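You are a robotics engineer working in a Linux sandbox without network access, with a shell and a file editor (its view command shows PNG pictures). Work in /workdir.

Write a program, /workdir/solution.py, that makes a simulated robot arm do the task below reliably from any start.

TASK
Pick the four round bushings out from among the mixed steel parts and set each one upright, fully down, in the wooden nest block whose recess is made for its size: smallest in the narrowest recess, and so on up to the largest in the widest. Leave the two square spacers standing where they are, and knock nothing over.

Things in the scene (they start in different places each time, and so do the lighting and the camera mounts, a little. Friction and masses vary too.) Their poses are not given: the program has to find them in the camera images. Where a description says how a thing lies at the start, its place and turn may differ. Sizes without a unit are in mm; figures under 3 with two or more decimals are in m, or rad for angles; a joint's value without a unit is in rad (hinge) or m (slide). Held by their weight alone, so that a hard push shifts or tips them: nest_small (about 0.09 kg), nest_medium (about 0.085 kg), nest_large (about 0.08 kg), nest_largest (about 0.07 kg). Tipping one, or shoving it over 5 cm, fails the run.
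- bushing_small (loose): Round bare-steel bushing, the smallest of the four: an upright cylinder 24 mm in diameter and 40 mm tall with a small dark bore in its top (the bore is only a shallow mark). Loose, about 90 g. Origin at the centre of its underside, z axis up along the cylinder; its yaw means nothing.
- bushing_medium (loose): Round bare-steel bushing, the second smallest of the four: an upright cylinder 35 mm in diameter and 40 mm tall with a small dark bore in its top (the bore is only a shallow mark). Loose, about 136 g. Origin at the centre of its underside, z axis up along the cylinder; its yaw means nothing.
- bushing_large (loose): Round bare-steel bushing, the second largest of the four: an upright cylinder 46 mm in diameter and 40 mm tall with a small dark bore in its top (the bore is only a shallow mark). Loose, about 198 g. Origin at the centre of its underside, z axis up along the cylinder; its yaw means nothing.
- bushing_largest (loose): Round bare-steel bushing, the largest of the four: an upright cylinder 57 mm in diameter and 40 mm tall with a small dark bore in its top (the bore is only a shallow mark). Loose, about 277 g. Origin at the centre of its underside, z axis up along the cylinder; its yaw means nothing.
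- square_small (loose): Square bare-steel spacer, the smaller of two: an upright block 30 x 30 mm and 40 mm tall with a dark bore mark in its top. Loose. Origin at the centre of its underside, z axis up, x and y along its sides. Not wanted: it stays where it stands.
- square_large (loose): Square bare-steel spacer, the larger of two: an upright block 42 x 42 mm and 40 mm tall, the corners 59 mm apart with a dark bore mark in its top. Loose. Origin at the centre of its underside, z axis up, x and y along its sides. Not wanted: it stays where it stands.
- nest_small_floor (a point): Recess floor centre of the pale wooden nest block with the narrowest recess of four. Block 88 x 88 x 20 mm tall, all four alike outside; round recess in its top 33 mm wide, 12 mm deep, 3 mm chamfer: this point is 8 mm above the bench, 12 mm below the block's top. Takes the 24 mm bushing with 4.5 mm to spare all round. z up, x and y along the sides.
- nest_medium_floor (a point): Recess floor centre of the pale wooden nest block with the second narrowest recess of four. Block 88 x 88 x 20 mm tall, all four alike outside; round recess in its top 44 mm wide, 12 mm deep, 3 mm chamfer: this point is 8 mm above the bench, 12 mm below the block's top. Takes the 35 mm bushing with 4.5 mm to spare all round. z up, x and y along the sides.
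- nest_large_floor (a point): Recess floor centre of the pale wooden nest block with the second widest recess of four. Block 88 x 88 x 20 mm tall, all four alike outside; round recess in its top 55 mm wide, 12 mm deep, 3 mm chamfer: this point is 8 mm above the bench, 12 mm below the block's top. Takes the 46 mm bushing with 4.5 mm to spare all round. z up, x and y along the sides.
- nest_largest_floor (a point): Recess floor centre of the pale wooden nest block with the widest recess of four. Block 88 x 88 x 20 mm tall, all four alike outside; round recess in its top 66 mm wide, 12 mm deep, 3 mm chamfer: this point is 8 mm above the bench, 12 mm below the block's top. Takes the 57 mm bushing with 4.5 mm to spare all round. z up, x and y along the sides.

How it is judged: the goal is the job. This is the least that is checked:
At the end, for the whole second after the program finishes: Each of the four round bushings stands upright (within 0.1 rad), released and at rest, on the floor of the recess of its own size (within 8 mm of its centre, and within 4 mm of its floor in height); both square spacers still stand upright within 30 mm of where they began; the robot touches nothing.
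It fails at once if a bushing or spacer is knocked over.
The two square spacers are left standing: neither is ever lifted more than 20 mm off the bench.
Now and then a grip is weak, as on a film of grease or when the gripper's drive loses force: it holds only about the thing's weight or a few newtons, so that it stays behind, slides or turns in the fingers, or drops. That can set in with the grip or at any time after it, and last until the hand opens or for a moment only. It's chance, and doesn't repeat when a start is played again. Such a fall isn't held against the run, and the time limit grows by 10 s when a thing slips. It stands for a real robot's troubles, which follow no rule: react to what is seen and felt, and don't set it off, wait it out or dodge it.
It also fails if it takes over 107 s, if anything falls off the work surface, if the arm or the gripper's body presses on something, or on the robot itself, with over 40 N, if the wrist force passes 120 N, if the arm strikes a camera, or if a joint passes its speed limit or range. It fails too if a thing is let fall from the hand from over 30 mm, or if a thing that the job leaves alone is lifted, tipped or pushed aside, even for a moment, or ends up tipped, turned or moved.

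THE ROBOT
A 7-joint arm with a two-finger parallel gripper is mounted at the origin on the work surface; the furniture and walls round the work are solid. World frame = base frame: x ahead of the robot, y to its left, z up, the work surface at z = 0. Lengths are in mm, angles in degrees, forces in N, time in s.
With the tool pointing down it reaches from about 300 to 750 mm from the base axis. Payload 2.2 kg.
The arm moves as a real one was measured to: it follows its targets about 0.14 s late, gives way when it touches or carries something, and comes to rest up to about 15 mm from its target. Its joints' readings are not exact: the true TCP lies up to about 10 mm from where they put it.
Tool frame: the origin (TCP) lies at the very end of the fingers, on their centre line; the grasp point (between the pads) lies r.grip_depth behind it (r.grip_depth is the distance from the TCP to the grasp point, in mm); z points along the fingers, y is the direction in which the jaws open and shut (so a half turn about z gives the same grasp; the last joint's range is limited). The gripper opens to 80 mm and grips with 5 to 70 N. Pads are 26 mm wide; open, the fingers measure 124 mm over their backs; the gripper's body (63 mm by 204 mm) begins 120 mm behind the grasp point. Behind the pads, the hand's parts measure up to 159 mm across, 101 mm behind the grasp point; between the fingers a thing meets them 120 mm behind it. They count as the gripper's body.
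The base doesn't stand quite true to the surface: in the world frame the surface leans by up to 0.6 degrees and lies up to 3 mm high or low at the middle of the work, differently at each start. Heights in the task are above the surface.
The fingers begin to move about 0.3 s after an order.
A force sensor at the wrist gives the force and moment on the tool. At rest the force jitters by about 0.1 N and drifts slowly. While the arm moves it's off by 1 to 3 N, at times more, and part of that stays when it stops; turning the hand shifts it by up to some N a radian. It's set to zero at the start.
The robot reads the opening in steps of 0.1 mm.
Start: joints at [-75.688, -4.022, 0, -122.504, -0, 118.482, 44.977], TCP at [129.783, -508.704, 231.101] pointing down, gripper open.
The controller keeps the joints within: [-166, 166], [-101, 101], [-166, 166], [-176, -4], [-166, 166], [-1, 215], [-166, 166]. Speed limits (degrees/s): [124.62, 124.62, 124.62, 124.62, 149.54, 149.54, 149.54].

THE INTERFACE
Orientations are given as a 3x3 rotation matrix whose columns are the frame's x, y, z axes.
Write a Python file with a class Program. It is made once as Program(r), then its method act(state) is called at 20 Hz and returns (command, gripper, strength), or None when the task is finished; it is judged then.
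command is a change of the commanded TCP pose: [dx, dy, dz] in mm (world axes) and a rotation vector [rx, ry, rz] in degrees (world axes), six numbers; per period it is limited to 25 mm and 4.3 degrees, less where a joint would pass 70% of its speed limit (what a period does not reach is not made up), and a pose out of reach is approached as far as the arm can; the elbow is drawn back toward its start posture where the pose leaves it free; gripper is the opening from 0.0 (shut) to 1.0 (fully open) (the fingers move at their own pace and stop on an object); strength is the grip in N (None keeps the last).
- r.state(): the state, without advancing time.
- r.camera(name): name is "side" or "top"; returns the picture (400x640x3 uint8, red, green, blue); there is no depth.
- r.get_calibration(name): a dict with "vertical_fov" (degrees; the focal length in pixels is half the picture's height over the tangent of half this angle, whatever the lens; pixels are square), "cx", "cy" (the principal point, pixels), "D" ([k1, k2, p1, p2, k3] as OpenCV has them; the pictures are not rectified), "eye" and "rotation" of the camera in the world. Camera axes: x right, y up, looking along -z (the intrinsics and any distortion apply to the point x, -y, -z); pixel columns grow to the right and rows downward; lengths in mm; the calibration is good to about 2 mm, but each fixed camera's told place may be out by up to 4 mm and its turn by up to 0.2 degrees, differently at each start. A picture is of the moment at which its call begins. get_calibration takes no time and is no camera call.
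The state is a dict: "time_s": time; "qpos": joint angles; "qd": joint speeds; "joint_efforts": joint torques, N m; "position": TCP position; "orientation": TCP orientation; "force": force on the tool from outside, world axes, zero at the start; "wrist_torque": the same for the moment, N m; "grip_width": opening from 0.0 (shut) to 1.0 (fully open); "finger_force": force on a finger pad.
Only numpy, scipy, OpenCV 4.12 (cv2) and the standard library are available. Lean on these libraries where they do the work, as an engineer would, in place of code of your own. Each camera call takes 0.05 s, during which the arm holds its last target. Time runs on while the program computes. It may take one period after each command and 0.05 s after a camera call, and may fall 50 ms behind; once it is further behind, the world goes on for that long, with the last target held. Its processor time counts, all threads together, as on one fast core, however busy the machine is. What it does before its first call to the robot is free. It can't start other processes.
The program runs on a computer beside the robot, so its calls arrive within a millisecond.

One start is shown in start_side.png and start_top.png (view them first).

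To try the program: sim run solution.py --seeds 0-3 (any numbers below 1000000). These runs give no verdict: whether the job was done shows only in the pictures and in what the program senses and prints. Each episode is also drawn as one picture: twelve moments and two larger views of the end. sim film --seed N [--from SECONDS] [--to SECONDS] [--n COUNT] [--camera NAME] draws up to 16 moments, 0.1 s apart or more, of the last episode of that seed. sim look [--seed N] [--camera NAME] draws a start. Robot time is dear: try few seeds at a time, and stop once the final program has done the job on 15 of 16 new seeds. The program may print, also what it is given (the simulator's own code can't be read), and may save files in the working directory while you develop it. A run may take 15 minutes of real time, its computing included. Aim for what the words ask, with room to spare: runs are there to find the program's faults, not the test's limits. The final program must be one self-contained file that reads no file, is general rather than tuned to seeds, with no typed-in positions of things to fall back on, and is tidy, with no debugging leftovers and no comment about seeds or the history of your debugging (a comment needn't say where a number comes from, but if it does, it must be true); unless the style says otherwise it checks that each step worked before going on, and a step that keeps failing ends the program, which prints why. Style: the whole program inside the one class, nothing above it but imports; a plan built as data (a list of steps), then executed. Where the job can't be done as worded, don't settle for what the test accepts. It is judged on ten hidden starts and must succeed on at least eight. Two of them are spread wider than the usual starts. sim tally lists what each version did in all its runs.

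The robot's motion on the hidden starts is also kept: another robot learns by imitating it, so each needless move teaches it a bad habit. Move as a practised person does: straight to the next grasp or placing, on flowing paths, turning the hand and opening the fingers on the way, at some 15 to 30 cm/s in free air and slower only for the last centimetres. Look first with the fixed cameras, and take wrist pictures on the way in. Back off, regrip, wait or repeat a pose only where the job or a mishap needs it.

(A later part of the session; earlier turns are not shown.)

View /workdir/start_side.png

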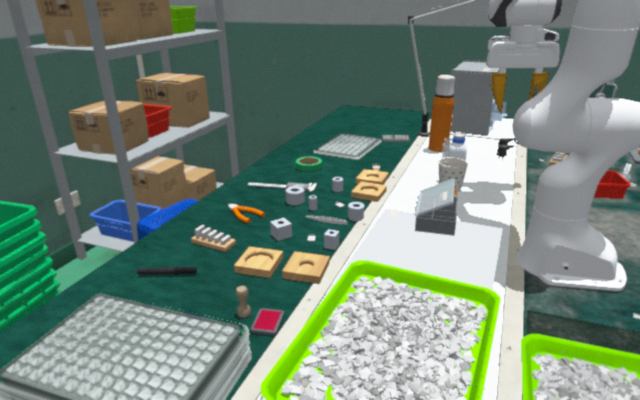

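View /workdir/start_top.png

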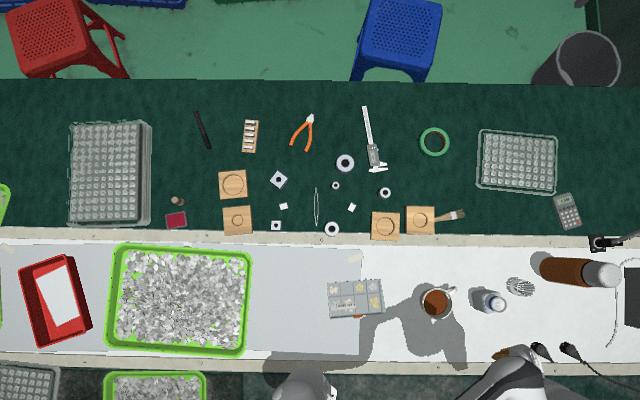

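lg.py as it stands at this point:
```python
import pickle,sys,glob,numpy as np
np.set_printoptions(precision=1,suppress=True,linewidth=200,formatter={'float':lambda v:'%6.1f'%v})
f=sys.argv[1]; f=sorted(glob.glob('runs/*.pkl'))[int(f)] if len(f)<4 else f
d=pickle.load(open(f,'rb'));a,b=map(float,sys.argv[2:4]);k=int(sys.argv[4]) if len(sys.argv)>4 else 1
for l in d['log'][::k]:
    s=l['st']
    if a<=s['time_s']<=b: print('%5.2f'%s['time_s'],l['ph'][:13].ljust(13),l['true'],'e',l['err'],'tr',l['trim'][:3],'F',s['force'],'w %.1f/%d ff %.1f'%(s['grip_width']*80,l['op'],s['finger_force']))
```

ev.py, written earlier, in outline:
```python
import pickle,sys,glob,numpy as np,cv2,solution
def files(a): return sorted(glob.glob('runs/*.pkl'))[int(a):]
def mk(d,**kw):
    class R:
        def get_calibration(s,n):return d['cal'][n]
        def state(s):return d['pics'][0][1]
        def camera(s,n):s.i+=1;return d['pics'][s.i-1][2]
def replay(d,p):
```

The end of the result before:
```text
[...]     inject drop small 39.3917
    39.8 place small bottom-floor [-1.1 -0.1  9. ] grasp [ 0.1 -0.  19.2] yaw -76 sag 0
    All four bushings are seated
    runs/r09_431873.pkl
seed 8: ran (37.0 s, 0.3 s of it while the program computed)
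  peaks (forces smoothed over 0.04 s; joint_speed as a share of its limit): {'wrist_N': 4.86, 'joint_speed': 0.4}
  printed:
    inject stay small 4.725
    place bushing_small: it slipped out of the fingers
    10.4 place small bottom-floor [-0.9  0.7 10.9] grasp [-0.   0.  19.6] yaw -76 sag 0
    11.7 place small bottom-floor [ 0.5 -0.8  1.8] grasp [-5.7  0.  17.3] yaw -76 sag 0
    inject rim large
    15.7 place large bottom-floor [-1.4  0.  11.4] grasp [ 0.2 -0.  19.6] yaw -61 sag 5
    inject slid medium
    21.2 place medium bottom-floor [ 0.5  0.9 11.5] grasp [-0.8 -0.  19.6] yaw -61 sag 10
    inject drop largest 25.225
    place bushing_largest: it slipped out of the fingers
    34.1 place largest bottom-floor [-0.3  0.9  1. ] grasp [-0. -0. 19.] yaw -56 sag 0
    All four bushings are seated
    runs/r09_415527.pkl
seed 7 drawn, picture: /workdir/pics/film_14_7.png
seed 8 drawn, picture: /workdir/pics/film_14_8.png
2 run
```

```bash
cd /workdir; python3 lg.py runs/r09_431873.pkl 4 9.5 2; echo; python3 lg.py runs/r09_431873.pkl 14 16 2; echo;  python3 lg.py runs/r09_431873.pkl 27.8 29.8;echo; python3 lg.py runs/r09_415527.pkl 15 16.6 2; python3 ev.py -2; python3 - <<'E'
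import pickle,cv2,numpy as np
from ev import *
T=[]
for f in ('runs/r09_431873.pkl','runs/r09_415527.pkl'):
    d=pickle.load(open(f,'rb'));T.append(cv2.resize(d['pics'][-1][2][140:310,190:440,::-1],None,fx=3.6,fy=3.6,interpolation=cv2.INTER_CUBIC))
cv2.imwrite('z1.png',np.hstack(T))
E
```

View /workdir/z1.png

```text
 4.05 pick medium   [ 484.9   24.2   19.2] e [  -0.2    0.7   -0.4] tr [   0.0    0.0   -0.0] F [   0.2    0.2   -0.1] w 46.2/0 ff 0.0
 4.15 pick medium   [ 484.8   24.2   18.8] e [  -0.1    0.6   -0.1] tr [   0.0    0.0   -0.0] F [  -0.3   -0.1    0.1] w 36.5/0 ff 0.0
 4.25 place medium  [ 485.0   24.4   18.7] e [  -0.3    0.5   -0.1] tr [   0.0    0.0   -0.0] F [  -2.1   -0.6    2.8] w 31.8/0 ff 35.0
 4.35 place medium  [ 485.1   25.0   19.1] e [  -0.4   -0.1    0.5] tr [   0.0    0.0   -0.0] F [  -0.3   -0.1   -2.1] w 31.8/0 ff 35.0
 4.45 place medium  [ 485.8   26.1   22.6] e [  -1.1   -1.2    1.5] tr [   0.0    0.0   -0.0] F [   0.6    0.7   -3.3] w 31.8/0 ff 35.0
 4.55 place medium  [ 485.6   25.9   32.6] e [  -0.8   -1.0    1.3] tr [   0.0    0.0    0.0] F [  -0.0    0.5   -2.4] w 34.1/0 ff 1.8
 4.65 place medium  [ 486.9   23.9   47.1] e [  -1.8   -0.1   -0.2] tr [   0.0    0.0    0.0] F [  -0.9    0.9   -0.3] w 38.4/0 ff 0.0
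 4.75 place medium  [ 489.7   18.1   60.1] e [  -2.8    0.8   -1.1] tr [   0.0    0.0   -0.0] F [  -0.4    1.5    0.3] w 38.9/0 ff 0.0
 4.85 place medium  [ 493.9    6.5   69.0] e [  -2.8    1.6   -0.1] tr [  -0.0    0.0   -0.0] F [  -1.0    1.0   -0.3] w 39.0/0 ff 0.0
 4.95 place medium  [ 499.6  -11.6   75.2] e [  -1.8    2.2    0.4] tr [  -0.0    0.0   -0.0] F [  -0.3   -0.0    0.7] w 39.0/0 ff 0.0
 5.05 place medium  [ 507.5  -31.7   79.2] e [  -1.3    0.4   -0.3] tr [  -0.0    0.0   -0.0] F [  -0.3    0.9   -0.3] w 32.9/0 ff 0.0
 5.15 find medium   [ 516.0  -52.2   80.9] e [  -0.8   -2.7   -0.8] tr [  -0.0    0.0   -0.0] F [   0.5   -0.4   -0.5] w 23.4/57 ff 0.0
 5.25 find medium   [ 524.8  -75.4   81.5] e [  -0.4   -3.2   -1.1] tr [  -0.0    0.0   -0.0] F [   1.4   -1.2    1.0] w 13.4/57 ff 0.0
 5.35 find medium   [ 531.2  -93.4   80.9] e [  -0.3   -2.4   -0.4] tr [  -0.0    0.0   -0.0] F [   0.8   -2.7   -0.8] w 3.7/57 ff 0.0
 5.45 find medium   [ 532.6  -99.7   80.6] e [   0.9   -2.9    0.0] tr [  -0.0   -0.0   -0.0] F [   0.2    0.1   -0.2] w 0.5/57 ff 0.0
 5.55 find medium   [ 533.4 -102.9   80.8] e [   0.9   -1.8   -0.2] tr [  -0.0   -0.0   -0.0] F [  -0.1    0.2    0.0] w 6.7/57 ff 0.0
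 5.65 find medium   [ 533.6 -105.2   80.6] e [   0.9   -0.0   -0.0] tr [  -0.0   -0.0   -0.0] F [  -0.0   -0.3   -0.2] w 16.1/57 ff 0.0
 5.75 find medium   [ 533.5 -106.4   80.4] e [   1.1    1.0    0.2] tr [  -0.0   -0.0   -0.0] F [  -0.1    0.0    0.1] w 26.0/57 ff 0.0
 5.85 find medium   [ 533.4 -106.9   80.4] e [   1.2    1.4    0.2] tr [  -0.0   -0.0   -0.0] F [  -0.2    0.1    0.3] w 36.0/57 ff 0.0
 5.95 find medium   [ 533.4 -107.3   80.5] e [   1.2    1.8    0.1] tr [  -0.0   -0.0   -0.0] F [  -0.2    0.1   -0.1] w 45.8/57 ff 0.0
 6.10 pick medium   [ 533.6 -107.3   80.7] e [   1.0    1.9   -0.1] tr [   0.0    0.0   -0.0] F [  -0.2   -0.1    0.2] w 56.2/57 ff 0.0
 6.20 pick medium   [ 533.8 -106.6   80.7] e [   0.7    1.5   -0.1] tr [   0.0    0.0   -0.0] F [  -0.1   -0.0   -0.0] w 56.9/57 ff 0.0
 6.30 pick medium   [ 534.2 -103.4   80.6] e [  -0.5    0.4    0.0] tr [   0.0    0.0   -0.0] F [  -0.6   -1.1    0.4] w 57.0/57 ff 0.0
 6.40 pick medium   [ 533.6  -95.6   80.4] e [  -2.5   -0.7    0.2] tr [  -0.0    0.0   -0.0] F [   1.1   -1.1   -0.2] w 57.0/57 ff 0.0
 6.50 pick medium   [ 529.1  -82.8   80.0] e [  -2.5   -1.4    0.6] tr [  -0.0    0.0   -0.0] F [  -0.1    0.1    0.4] w 57.0/57 ff 0.0
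 6.60 pick medium   [ 522.8  -68.9   79.9] e [  -1.5   -1.0    0.7] tr [  -0.0    0.0   -0.0] F [   0.2   -0.3    0.4] w 57.0/57 ff 0.0
 6.70 pick medium   [ 517.3  -57.6   79.7] e [  -0.8    0.5    0.9] tr [  -0.0    0.0   -0.0] F [  -0.6   -0.0   -0.2] w 57.0/57 ff 0.0
 6.80 pick medium   [ 513.4  -49.0   79.2] e [  -0.5    1.4    1.2] tr [  -0.0    0.0    0.0] F [  -0.6   -0.1    0.8] w 57.0/57 ff 0.0
 6.90 pick medium   [ 511.1  -43.6   76.3] e [  -0.1    1.1    1.8] tr [  -0.0    0.0    0.0] F [  -0.0    0.3    0.3] w 57.0/57 ff 0.0
 7.00 pick medium   [ 509.6  -40.1   71.5] e [   0.6   -0.2    1.5] tr [  -0.0    0.0    0.0] F [  -0.1   -0.5   -0.5] w 57.0/57 ff 0.0
 7.15 pick medium   [ 508.2  -30.8   68.7] e [  -0.7   -2.3   -0.2] tr [  -0.0    0.0    0.0] F [  -0.2   -0.7    0.2] w 57.0/57 ff 0.0
 7.25 pick medium   [ 504.9  -20.6   68.1] e [  -1.8   -1.0   -1.1] tr [  -0.0    0.0    0.0] F [   0.4   -1.5    0.8] w 57.0/57 ff 0.0
 7.40 pick medium   [ 495.1    2.3   62.7] e [  -0.0   -2.0    0.2] tr [  -0.0   -0.0    0.0] F [  -0.2    0.7   -1.0] w 57.0/57 ff 0.0
 7.50 pick medium   [ 489.8   13.6   57.5] e [   0.7   -0.8    0.1] tr [  -0.0   -0.0    0.0] F [  -0.7    0.6    0.2] w 57.0/57 ff 0.0
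 7.60 pick medium   [ 486.3   20.1   50.4] e [   1.2    0.7    0.1] tr [  -0.0   -0.0    0.0] F [   0.0    1.2    0.7] w 57.0/57 ff 0.0
 7.70 pick medium   [ 485.0   23.5   42.0] e [   1.1    0.8    0.3] tr [  -0.0   -0.0    0.0] F [   0.2    0.5   -0.0] w 57.0/57 ff 0.0
 7.80 pick medium   [ 484.9   25.4   34.1] e [   0.8    0.1    0.0] tr [  -0.0   -0.0    0.0] F [   0.1    0.5    0.2] w 57.0/0 ff 0.0
 7.90 pick medium   [ 485.1   26.2   27.4] e [   0.4   -0.3   -0.4] tr [  -0.0   -0.0    0.0] F [   0.0    0.3   -0.4] w 57.0/0 ff 0.0
 8.00 pick medium   [ 485.3   26.3   22.8] e [   0.2   -0.3   -0.7] tr [  -0.0   -0.0    0.0] F [  -0.2   -0.1    0.1] w 57.0/0 ff 0.0
 8.10 pick medium   [ 485.5   26.1   20.6] e [  -0.0   -0.1   -1.1] tr [  -0.0   -0.0    0.0] F [  -0.1    0.2   -0.2] w 57.0/0 ff 0.0
 8.20 pick medium   [ 485.7   25.7   20.0] e [  -0.2    0.3   -1.2] tr [  -0.0   -0.0    0.0] F [  -0.1   -0.0   -0.3] w 50.9/0 ff 0.0
 8.30 pick medium   [ 485.8   25.4   19.9] e [  -0.3    0.6   -1.4] tr [  -0.0   -0.0   -0.0] F [  -0.1   -0.2   -0.1] w 41.4/0 ff 0.0
 8.40 place medium  [ 486.0   25.3   19.8] e [  -0.4    0.7   -1.4] tr [  -0.0   -0.0   -0.0] F [  -0.7    0.0    1.4] w 31.8/0 ff 35.2
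 8.50 place medium  [ 486.0   25.3   19.9] e [  -0.4    0.7   -1.3] tr [  -0.0   -0.0   -0.0] F [  -0.2   -0.0    0.0] w 31.7/0 ff 35.0
 8.60 place medium  [ 486.5   25.3   21.0] e [  -1.0    0.7   -0.0] tr [  -0.0   -0.0   -0.0] F [   0.1    0.1   -2.2] w 31.7/0 ff 35.0
 8.70 place medium  [ 486.5   25.0   27.1] e [  -0.9    1.0    1.0] tr [  -0.0    0.0   -0.0] F [   0.4   -0.4   -3.6] w 31.7/0 ff 35.0
 8.80 place medium  [ 486.1   24.4   39.3] e [  -0.4    1.3    0.8] tr [  -0.0    0.0   -0.0] F [  -0.5   -0.1   -1.4] w 31.7/0 ff 35.0
 8.90 place medium  [ 486.4   21.2   52.1] e [   0.3    1.8    0.9] tr [  -0.0    0.0   -0.0] F [  -0.4    0.7   -1.2] w 31.7/0 ff 35.0
 9.00 place medium  [ 489.3   13.4   62.4] e [   0.2    2.1    1.6] tr [  -0.0    0.0   -0.0] F [   0.1    1.6   -1.6] w 31.7/0 ff 35.0
 9.10 place medium  [ 494.8    0.2   70.2] e [   0.2    1.0    2.3] tr [  -0.0    0.0    0.0] F [   0.4    1.1   -3.0] w 31.7/0 ff 35.0
 9.20 place medium  [ 501.7  -18.8   75.8] e [   0.9   -0.1    1.6] tr [  -0.0    0.0    0.0] F [   0.5    0.5   -2.3] w 31.7/0 ff 35.0
 9.30 place medium  [ 510.4  -41.4   79.0] e [   0.9   -0.5    0.5] tr [  -0.0    0.0    0.0] F [  -0.1    0.3   -1.7] w 31.7/0 ff 35.0
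 9.40 place medium  [ 519.3  -65.2   80.3] e [   1.1   -0.6   -0.2] tr [  -0.0    0.0    0.0] F [  -0.5    0.4   -1.8] w 31.7/0 ff 35.0
 9.50 place medium  [ 528.5  -89.5   80.8] e [   1.1   -0.5   -0.5] tr [  -0.0    0.0    0.0] F [  -0.3   -0.8   -1.3] w 31.7/0 ff 35.0

14.00 pick large    [ 641.4  -27.5   71.0] e [   2.5    0.8   -0.7] tr [  -0.0   -0.0    0.0] F [  -0.7    0.2   -0.3] w 68.0/68 ff 0.0
14.10 pick large    [ 642.2  -13.4   65.8] e [   2.4    0.9   -0.9] tr [  -0.0   -0.0    0.0] F [  -0.2    1.0    0.8] w 68.0/68 ff 0.0
14.20 pick large    [ 642.8   -5.3   56.8] e [   2.2    0.9    0.3] tr [  -0.0   -0.0    0.0] F [  -0.6    0.7    0.8] w 68.0/68 ff 0.0
14.30 pick large    [ 643.5   -2.0   47.1] e [   1.7    0.9    1.0] tr [  -0.0   -0.0    0.0] F [  -0.6   -0.2   -0.6] w 68.0/68 ff 0.0
14.40 pick large    [ 643.9   -0.1   38.5] e [   1.3    0.1    0.7] tr [  -0.0   -0.0    0.0] F [   0.5    0.5   -0.2] w 68.0/68 ff 0.0
14.50 pick large    [ 644.3    1.1   31.2] e [   0.9   -0.7    0.1] tr [  -0.0   -0.0    0.0] F [  -0.2   -0.2   -0.6] w 68.0/0 ff 0.0
14.60 pick large    [ 644.5    0.9   25.2] e [   0.7   -0.5   -0.4] tr [  -0.0   -0.0    0.0] F [  -0.1    0.4   -0.7] w 68.0/0 ff 0.0
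14.70 pick large    [ 644.7    0.6   21.5] e [   0.6   -0.1   -0.7] tr [  -0.0   -0.0    0.0] F [  -0.2   -0.0   -0.2] w 68.0/0 ff 0.0
14.80 pick large    [ 644.7    0.4   20.1] e [   0.6    0.1   -0.9] tr [   0.0   -0.0    0.0] F [  -0.1    0.0   -0.0] w 68.0/0 ff 0.0
14.90 pick large    [ 644.7    0.2   19.8] e [   0.6    0.3   -1.2] tr [   0.0   -0.0    0.0] F [   0.0   -0.1    0.2] w 61.9/0 ff 0.0
15.00 pick large    [ 644.8   -0.0   19.8] e [   0.5    0.5   -1.3] tr [   0.0   -0.0   -0.0] F [  -0.0   -0.1    0.0] w 52.3/0 ff 0.0
15.10 place large   [ 645.2   -0.1   19.8] e [   0.1    0.6   -1.4] tr [   0.0   -0.0   -0.0] F [  -1.1   -0.6    1.9] w 42.6/0 ff 27.9
15.20 place large   [ 645.2   -0.1   19.9] e [   0.0    0.6   -1.2] tr [   0.0   -0.0   -0.0] F [  -0.4    0.1   -0.5] w 42.2/0 ff 35.0
15.30 find large    [ 646.0   -1.6   21.3] e [  -0.7    2.1   -0.3] tr [   0.0   -0.0   -0.0] F [   0.9   -1.5   -0.4] w 32.4/68 ff 0.0
15.40 find large    [ 646.6   -2.6   28.6] e [  -1.4    3.1   -0.7] tr [  -0.0   -0.0   -0.0] F [   0.2    0.3    0.2] w 14.4/68 ff 0.0
15.50 find large    [ 646.4   -1.8   35.4] e [  -1.1    2.3    0.2] tr [  -0.0   -0.0   -0.0] F [  -0.1    0.3    0.9] w 3.3/68 ff 0.0
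15.60 find large    [ 645.9   -1.3   36.4] e [  -0.6    1.8    2.5] tr [  -0.0   -0.0   -0.0] F [  -0.3    0.0   -0.1] w 0.4/68 ff 0.0
15.70 find large    [ 645.5   -1.2   36.5] e [  -0.2    1.7    3.4] tr [  -0.0   -0.0    0.0] F [   0.1   -0.2   -0.4] w 6.7/68 ff 0.0
15.80 find large    [ 645.6   -1.0   37.4] e [  -0.3    1.5    2.8] tr [  -0.0   -0.0    0.0] F [   0.2   -0.1   -0.3] w 16.1/68 ff 0.0
15.90 find large    [ 645.6   -0.6   38.4] e [  -0.3    1.1    1.9] tr [  -0.0   -0.0    0.0] F [  -0.1    0.2    0.0] w 26.0/68 ff 0.0
16.00 find large    [ 645.6   -0.2   38.8] e [  -0.3    0.7    1.5] tr [  -0.0   -0.0    0.0] F [  -0.3    0.2    0.1] w 36.0/68 ff 0.0

27.84 place largest [ 595.2   13.5   56.4] e [   0.5   -0.9    0.4] tr [  -0.0   -0.0   -0.0] F [   0.7   -0.6   -2.6] w 51.1/0 ff 35.0
27.89 place largest [ 589.5   25.3   56.0] e [   0.7   -0.9    0.4] tr [  -0.0   -0.0   -0.0] F [   0.1   -0.4   -3.1] w 51.1/0 ff 35.0
27.94 place largest [ 583.9   37.0   55.5] e [   0.9   -0.8    0.4] tr [  -0.0   -0.0   -0.0] F [   0.4   -1.6   -4.8] w 51.1/0 ff 35.0
27.99 place largest [ 578.3   48.7   55.1] e [   1.0   -0.7    0.5] tr [  -0.0   -0.0   -0.0] F [   0.2   -0.3   -4.3] w 51.1/0 ff 35.0
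28.04 place largest [ 572.8   60.4   54.6] e [   1.1   -0.6    0.5] tr [  -0.0   -0.0   -0.0] F [   0.1    0.5   -2.9] w 51.1/0 ff 35.0
28.09 place largest [ 567.3   72.0   54.2] e [   1.2   -0.5    0.6] tr [  -0.0   -0.0   -0.0] F [  -1.0    0.5   -1.9] w 51.1/0 ff 35.0
28.14 place largest [ 562.0   83.1   53.7] e [   1.4   -0.5    0.7] tr [  -0.0   -0.0   -0.0] F [  -1.0    0.1   -4.3] w 51.1/0 ff 35.0
28.19 place largest [ 557.0   93.6   53.2] e [   1.5   -0.3    0.7] tr [  -0.0   -0.0   -0.0] F [  -0.9    0.7   -3.2] w 51.1/0 ff 35.0
28.24 place largest [ 552.5  103.1   52.8] e [   1.5    0.1    0.8] tr [  -0.0   -0.0   -0.0] F [  -0.7    1.8   -3.0] w 51.1/0 ff 35.0
28.29 place largest [ 548.4  111.9   52.3] e [   1.4    0.4    0.9] tr [  -0.0   -0.0    0.0] F [   0.9    2.2   -2.5] w 51.1/0 ff 35.0
28.34 place largest [ 544.7  119.8   51.7] e [   1.3    0.7    1.0] tr [  -0.0   -0.0    0.0] F [   0.1    0.6   -2.3] w 51.1/0 ff 35.0
28.39 place largest [ 541.7  126.7   51.3] e [   1.0    1.0    1.0] tr [  -0.0   -0.0    0.0] F [  -0.1    0.2   -0.2] w 51.1/0 ff 35.0
28.49 place largest [ 537.6  137.6   51.4] e [  -0.2    1.7    0.1] tr [  -0.0   -0.0    0.0] F [  -0.3    0.6   -0.9] w 51.1/0 ff 35.0
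28.54 place largest [ 535.8  141.7   51.5] e [  -0.5    2.0    0.6] tr [  -0.0   -0.0    0.0] F [  -1.0   -0.1   -2.8] w 51.1/0 ff 35.0
28.59 place largest [ 534.4  145.3   52.4] e [  -1.1    2.6    0.6] tr [  -0.0   -0.0    0.0] F [  -0.3    0.9   -4.2] w 51.1/0 ff 35.0
28.64 place largest [ 533.0  149.1   53.8] e [  -1.3    2.4    0.7] tr [  -0.0   -0.0    0.0] F [  -0.6   -0.0   -3.5] w 51.1/0 ff 35.0
28.74 place largest [ 529.7  156.9   55.0] e [  -0.8    0.7    0.8] tr [  -0.0   -0.0    0.0] F [  -0.2    0.4   -2.5] w 51.1/0 ff 35.0
28.79 place largest [ 527.7  160.3   54.6] e [  -0.2    0.3    0.9] tr [  -0.0   -0.0    0.0] F [   0.2    0.5   -2.4] w 51.1/0 ff 35.0
28.84 place largest [ 525.7  163.1   53.9] e [   0.4    0.3    1.3] tr [  -0.0   -0.0    0.0] F [   0.4    0.5   -2.4] w 51.1/0 ff 35.0
28.89 place largest [ 524.1  165.5   53.1] e [   0.9    0.6    1.3] tr [  -0.0   -0.0    0.0] F [  -0.4    0.2   -2.7] w 51.1/0 ff 35.0
28.94 place largest [ 522.8  167.6   52.4] e [   1.1    0.8    1.0] tr [  -0.0   -0.0    0.0] F [   0.2   -0.4   -2.9] w 51.1/0 ff 35.0
28.99 place largest [ 521.6  169.6   51.8] e [   1.3    1.0    0.5] tr [  -0.0   -0.0    0.0] F [  -0.4   -0.6   -2.7] w 51.1/0 ff 35.0
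29.04 place largest [ 521.1  171.4   51.6] e [   0.8    1.2   -0.5] tr [  -0.0   -0.0    0.0] F [   0.3   -0.6    0.7] w 51.1/0 ff 35.0
29.09 place largest [ 521.0  173.0   51.6] e [   0.2    1.3   -2.0] tr [  -0.0   -0.0    0.0] F [   0.3   -0.3    0.7] w 51.1/0 ff 35.0
29.19 place largest [ 520.7  175.3   51.5] e [  -1.3    2.7    0.0] tr [  -0.0   -0.0    0.0] F [  -0.2   -0.9    3.4] w 51.1/73 ff 35.0
29.24 place largest [ 520.7  175.8   51.5] e [  -1.3    2.2    0.0] tr [  -0.0   -0.0    0.0] F [   0.0   -1.1    3.2] w 51.1/73 ff 35.0
29.29 place largest [ 520.7  176.0   51.5] e [  -1.2    2.0    0.0] tr [  -0.0   -0.0    0.0] F [   0.1   -1.2    2.5] w 51.1/73 ff 35.0
29.34 place largest [ 520.7  176.1   51.5] e [  -1.2    1.9   -0.0] tr [  -0.0   -0.0    0.0] F [   0.3   -1.3    2.6] w 51.1/73 ff 35.0
29.39 place largest [ 520.6  176.2   51.5] e [  -1.1    1.7    0.0] tr [  -0.0   -0.0    0.0] F [   0.5   -1.3    2.8] w 51.1/73 ff 35.0
29.44 place largest [ 520.5  176.5   51.5] e [  -1.0    1.5   -0.0] tr [  -0.0   -0.0    0.0] F [   0.2   -1.0    2.7] w 51.1/73 ff 35.0
29.49 place largest [ 520.4  176.8   51.5] e [  -0.9    1.2    0.0] tr [  -0.0   -0.0    0.0] F [   0.5   -0.9    2.8] w 51.1/73 ff 35.0
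29.54 place largest [ 520.4  176.9   51.5] e [  -0.9    1.0    0.0] tr [  -0.0   -0.0    0.0] F [   0.5   -0.9    2.2] w 53.5/73 ff 10.3
29.59 place largest [ 520.3  177.1   51.5] e [  -0.8    0.9    0.0] tr [  -0.0   -0.0    0.0] F [  -0.1   -0.3   -0.1] w 57.4/73 ff 0.0
29.64 find largest  [ 520.1  177.4   51.4] e [  -0.6    0.6    0.1] tr [  -0.0   -0.0    0.0] F [  -0.3   -0.1    0.1] w 61.9/79 ff 0.0
29.69 find largest  [ 519.9  177.7   51.4] e [  -0.5    0.3    0.1] tr [  -0.0   -0.0    0.0] F [  -0.1    0.0   -0.1] w 66.7/79 ff 0.0
29.74 find largest  [ 519.8  177.9   51.4] e [  -0.4    0.1    0.1] tr [  -0.0   -0.0    0.0] F [  -0.1    0.0   -0.1] w 70.7/79 ff 0.0
29.79 find largest  [ 519.8  177.9   51.4] e [  -0.3    0.1    0.1] tr [  -0.0   -0.0    0.0] F [  -0.2   -0.0   -0.1] w 72.2/79 ff 0.0

15.12 place large   [ 562.7  268.5   60.0] e [   0.6    0.2   -0.3] tr [  -0.0   -0.0    0.0] F [   2.0    0.9   -2.8] w 42.5/0 ff 35.0
15.22 place large   [ 562.8  280.3   57.9] e [   0.7    0.3   -0.5] tr [  -0.0   -0.0    0.0] F [   1.6    0.1   -2.5] w 42.5/0 ff 35.0
15.32 place large   [ 562.4  288.0   53.6] e [   1.1    0.6    0.1] tr [  -0.0   -0.0    0.0] F [   2.0    0.4   -2.5] w 42.5/0 ff 35.0
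15.43 place large   [ 562.1  292.6   48.4] e [   1.5    0.2    0.5] tr [  -0.0   -0.0    0.0] F [   1.5    0.1   -2.3] w 42.5/0 ff 35.0
15.53 place large   [ 562.0  294.1   43.6] e [   1.6    0.1    0.5] tr [  -0.0   -0.0    0.0] F [   1.2   -0.2   -1.5] w 42.5/0 ff 35.0
15.62 place large   [ 561.9  294.8   39.8] e [   1.6   -0.1    0.2] tr [  -0.0   -0.0    0.0] F [   1.7   -0.1   -1.8] w 42.5/0 ff 35.0
15.78 place large   [ 562.6  295.1   38.9] e [   0.9   -0.2   -0.3] tr [   0.0   -0.0    0.0] F [   1.2   -0.6   -0.3] w 42.5/62 ff 35.0
15.88 place large   [ 562.6  295.1   38.9] e [   1.0   -0.3   -0.3] tr [   0.0   -0.0    0.0] F [   1.2   -0.1   -0.4] w 42.5/62 ff 35.0
15.97 place large   [ 562.6  295.2   38.9] e [   1.0   -0.4   -0.3] tr [   0.0   -0.0    0.0] F [   1.1   -0.1   -0.5] w 42.5/62 ff 35.0
16.07 place large   [ 562.7  295.1   38.9] e [   0.9   -0.2   -0.3] tr [   0.0   -0.0    0.0] F [   1.4   -0.3   -1.1] w 44.7/62 ff 2.2
16.18 pick medium   [ 563.6  294.1   39.2] e [  -0.0    0.8   -0.6] tr [   0.0   -0.0    0.0] F [   1.6   -0.6   -0.2] w 53.3/62 ff 0.0
16.27 pick medium   [ 564.6  293.7   39.7] e [  -1.0    1.2   -0.8] tr [   0.0   -0.0    0.0] F [   1.3   -0.7   -0.2] w 60.6/62 ff 0.0
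16.38 pick medium   [ 566.0  294.3   41.5] e [  -2.4    0.4   -0.4] tr [   0.0   -0.0    0.0] F [   1.7    0.1   -0.7] w 61.8/62 ff 0.0
16.48 pick medium   [ 567.5  292.2   47.7] e [  -3.1    0.8    0.1] tr [  -0.0    0.0    0.0] F [   1.1    1.3   -0.8] w 61.9/62 ff 0.0
16.57 pick medium   [ 570.1  286.5   57.3] e [  -3.0    0.7   -0.1] tr [  -0.0    0.0    0.0] F [   0.3   -0.1   -0.1] w 62.1/57 ff 0.0
runs/r09_415527.pkl small[ 0.8 -2.2] large[ 3.4 -1.9] medium[-0.4  1.6] | dq [-2.1  2.7 -3.2 -1.2 -2.6 -2.1  0. ] bl [ 0.5  0.3  0.7  0.3  0.1 -0.4 -0. ]
runs/r09_431873.pkl medium[0.  1.1] large[-0.8  1.4] small[ 0.6 -2.2] | dq [-0.8  2.2 -3.2 -1.3 -1.8  0.2  0. ] bl [ 0.   0.1 -0.   0.1 -0.   0.  -0. ]
```

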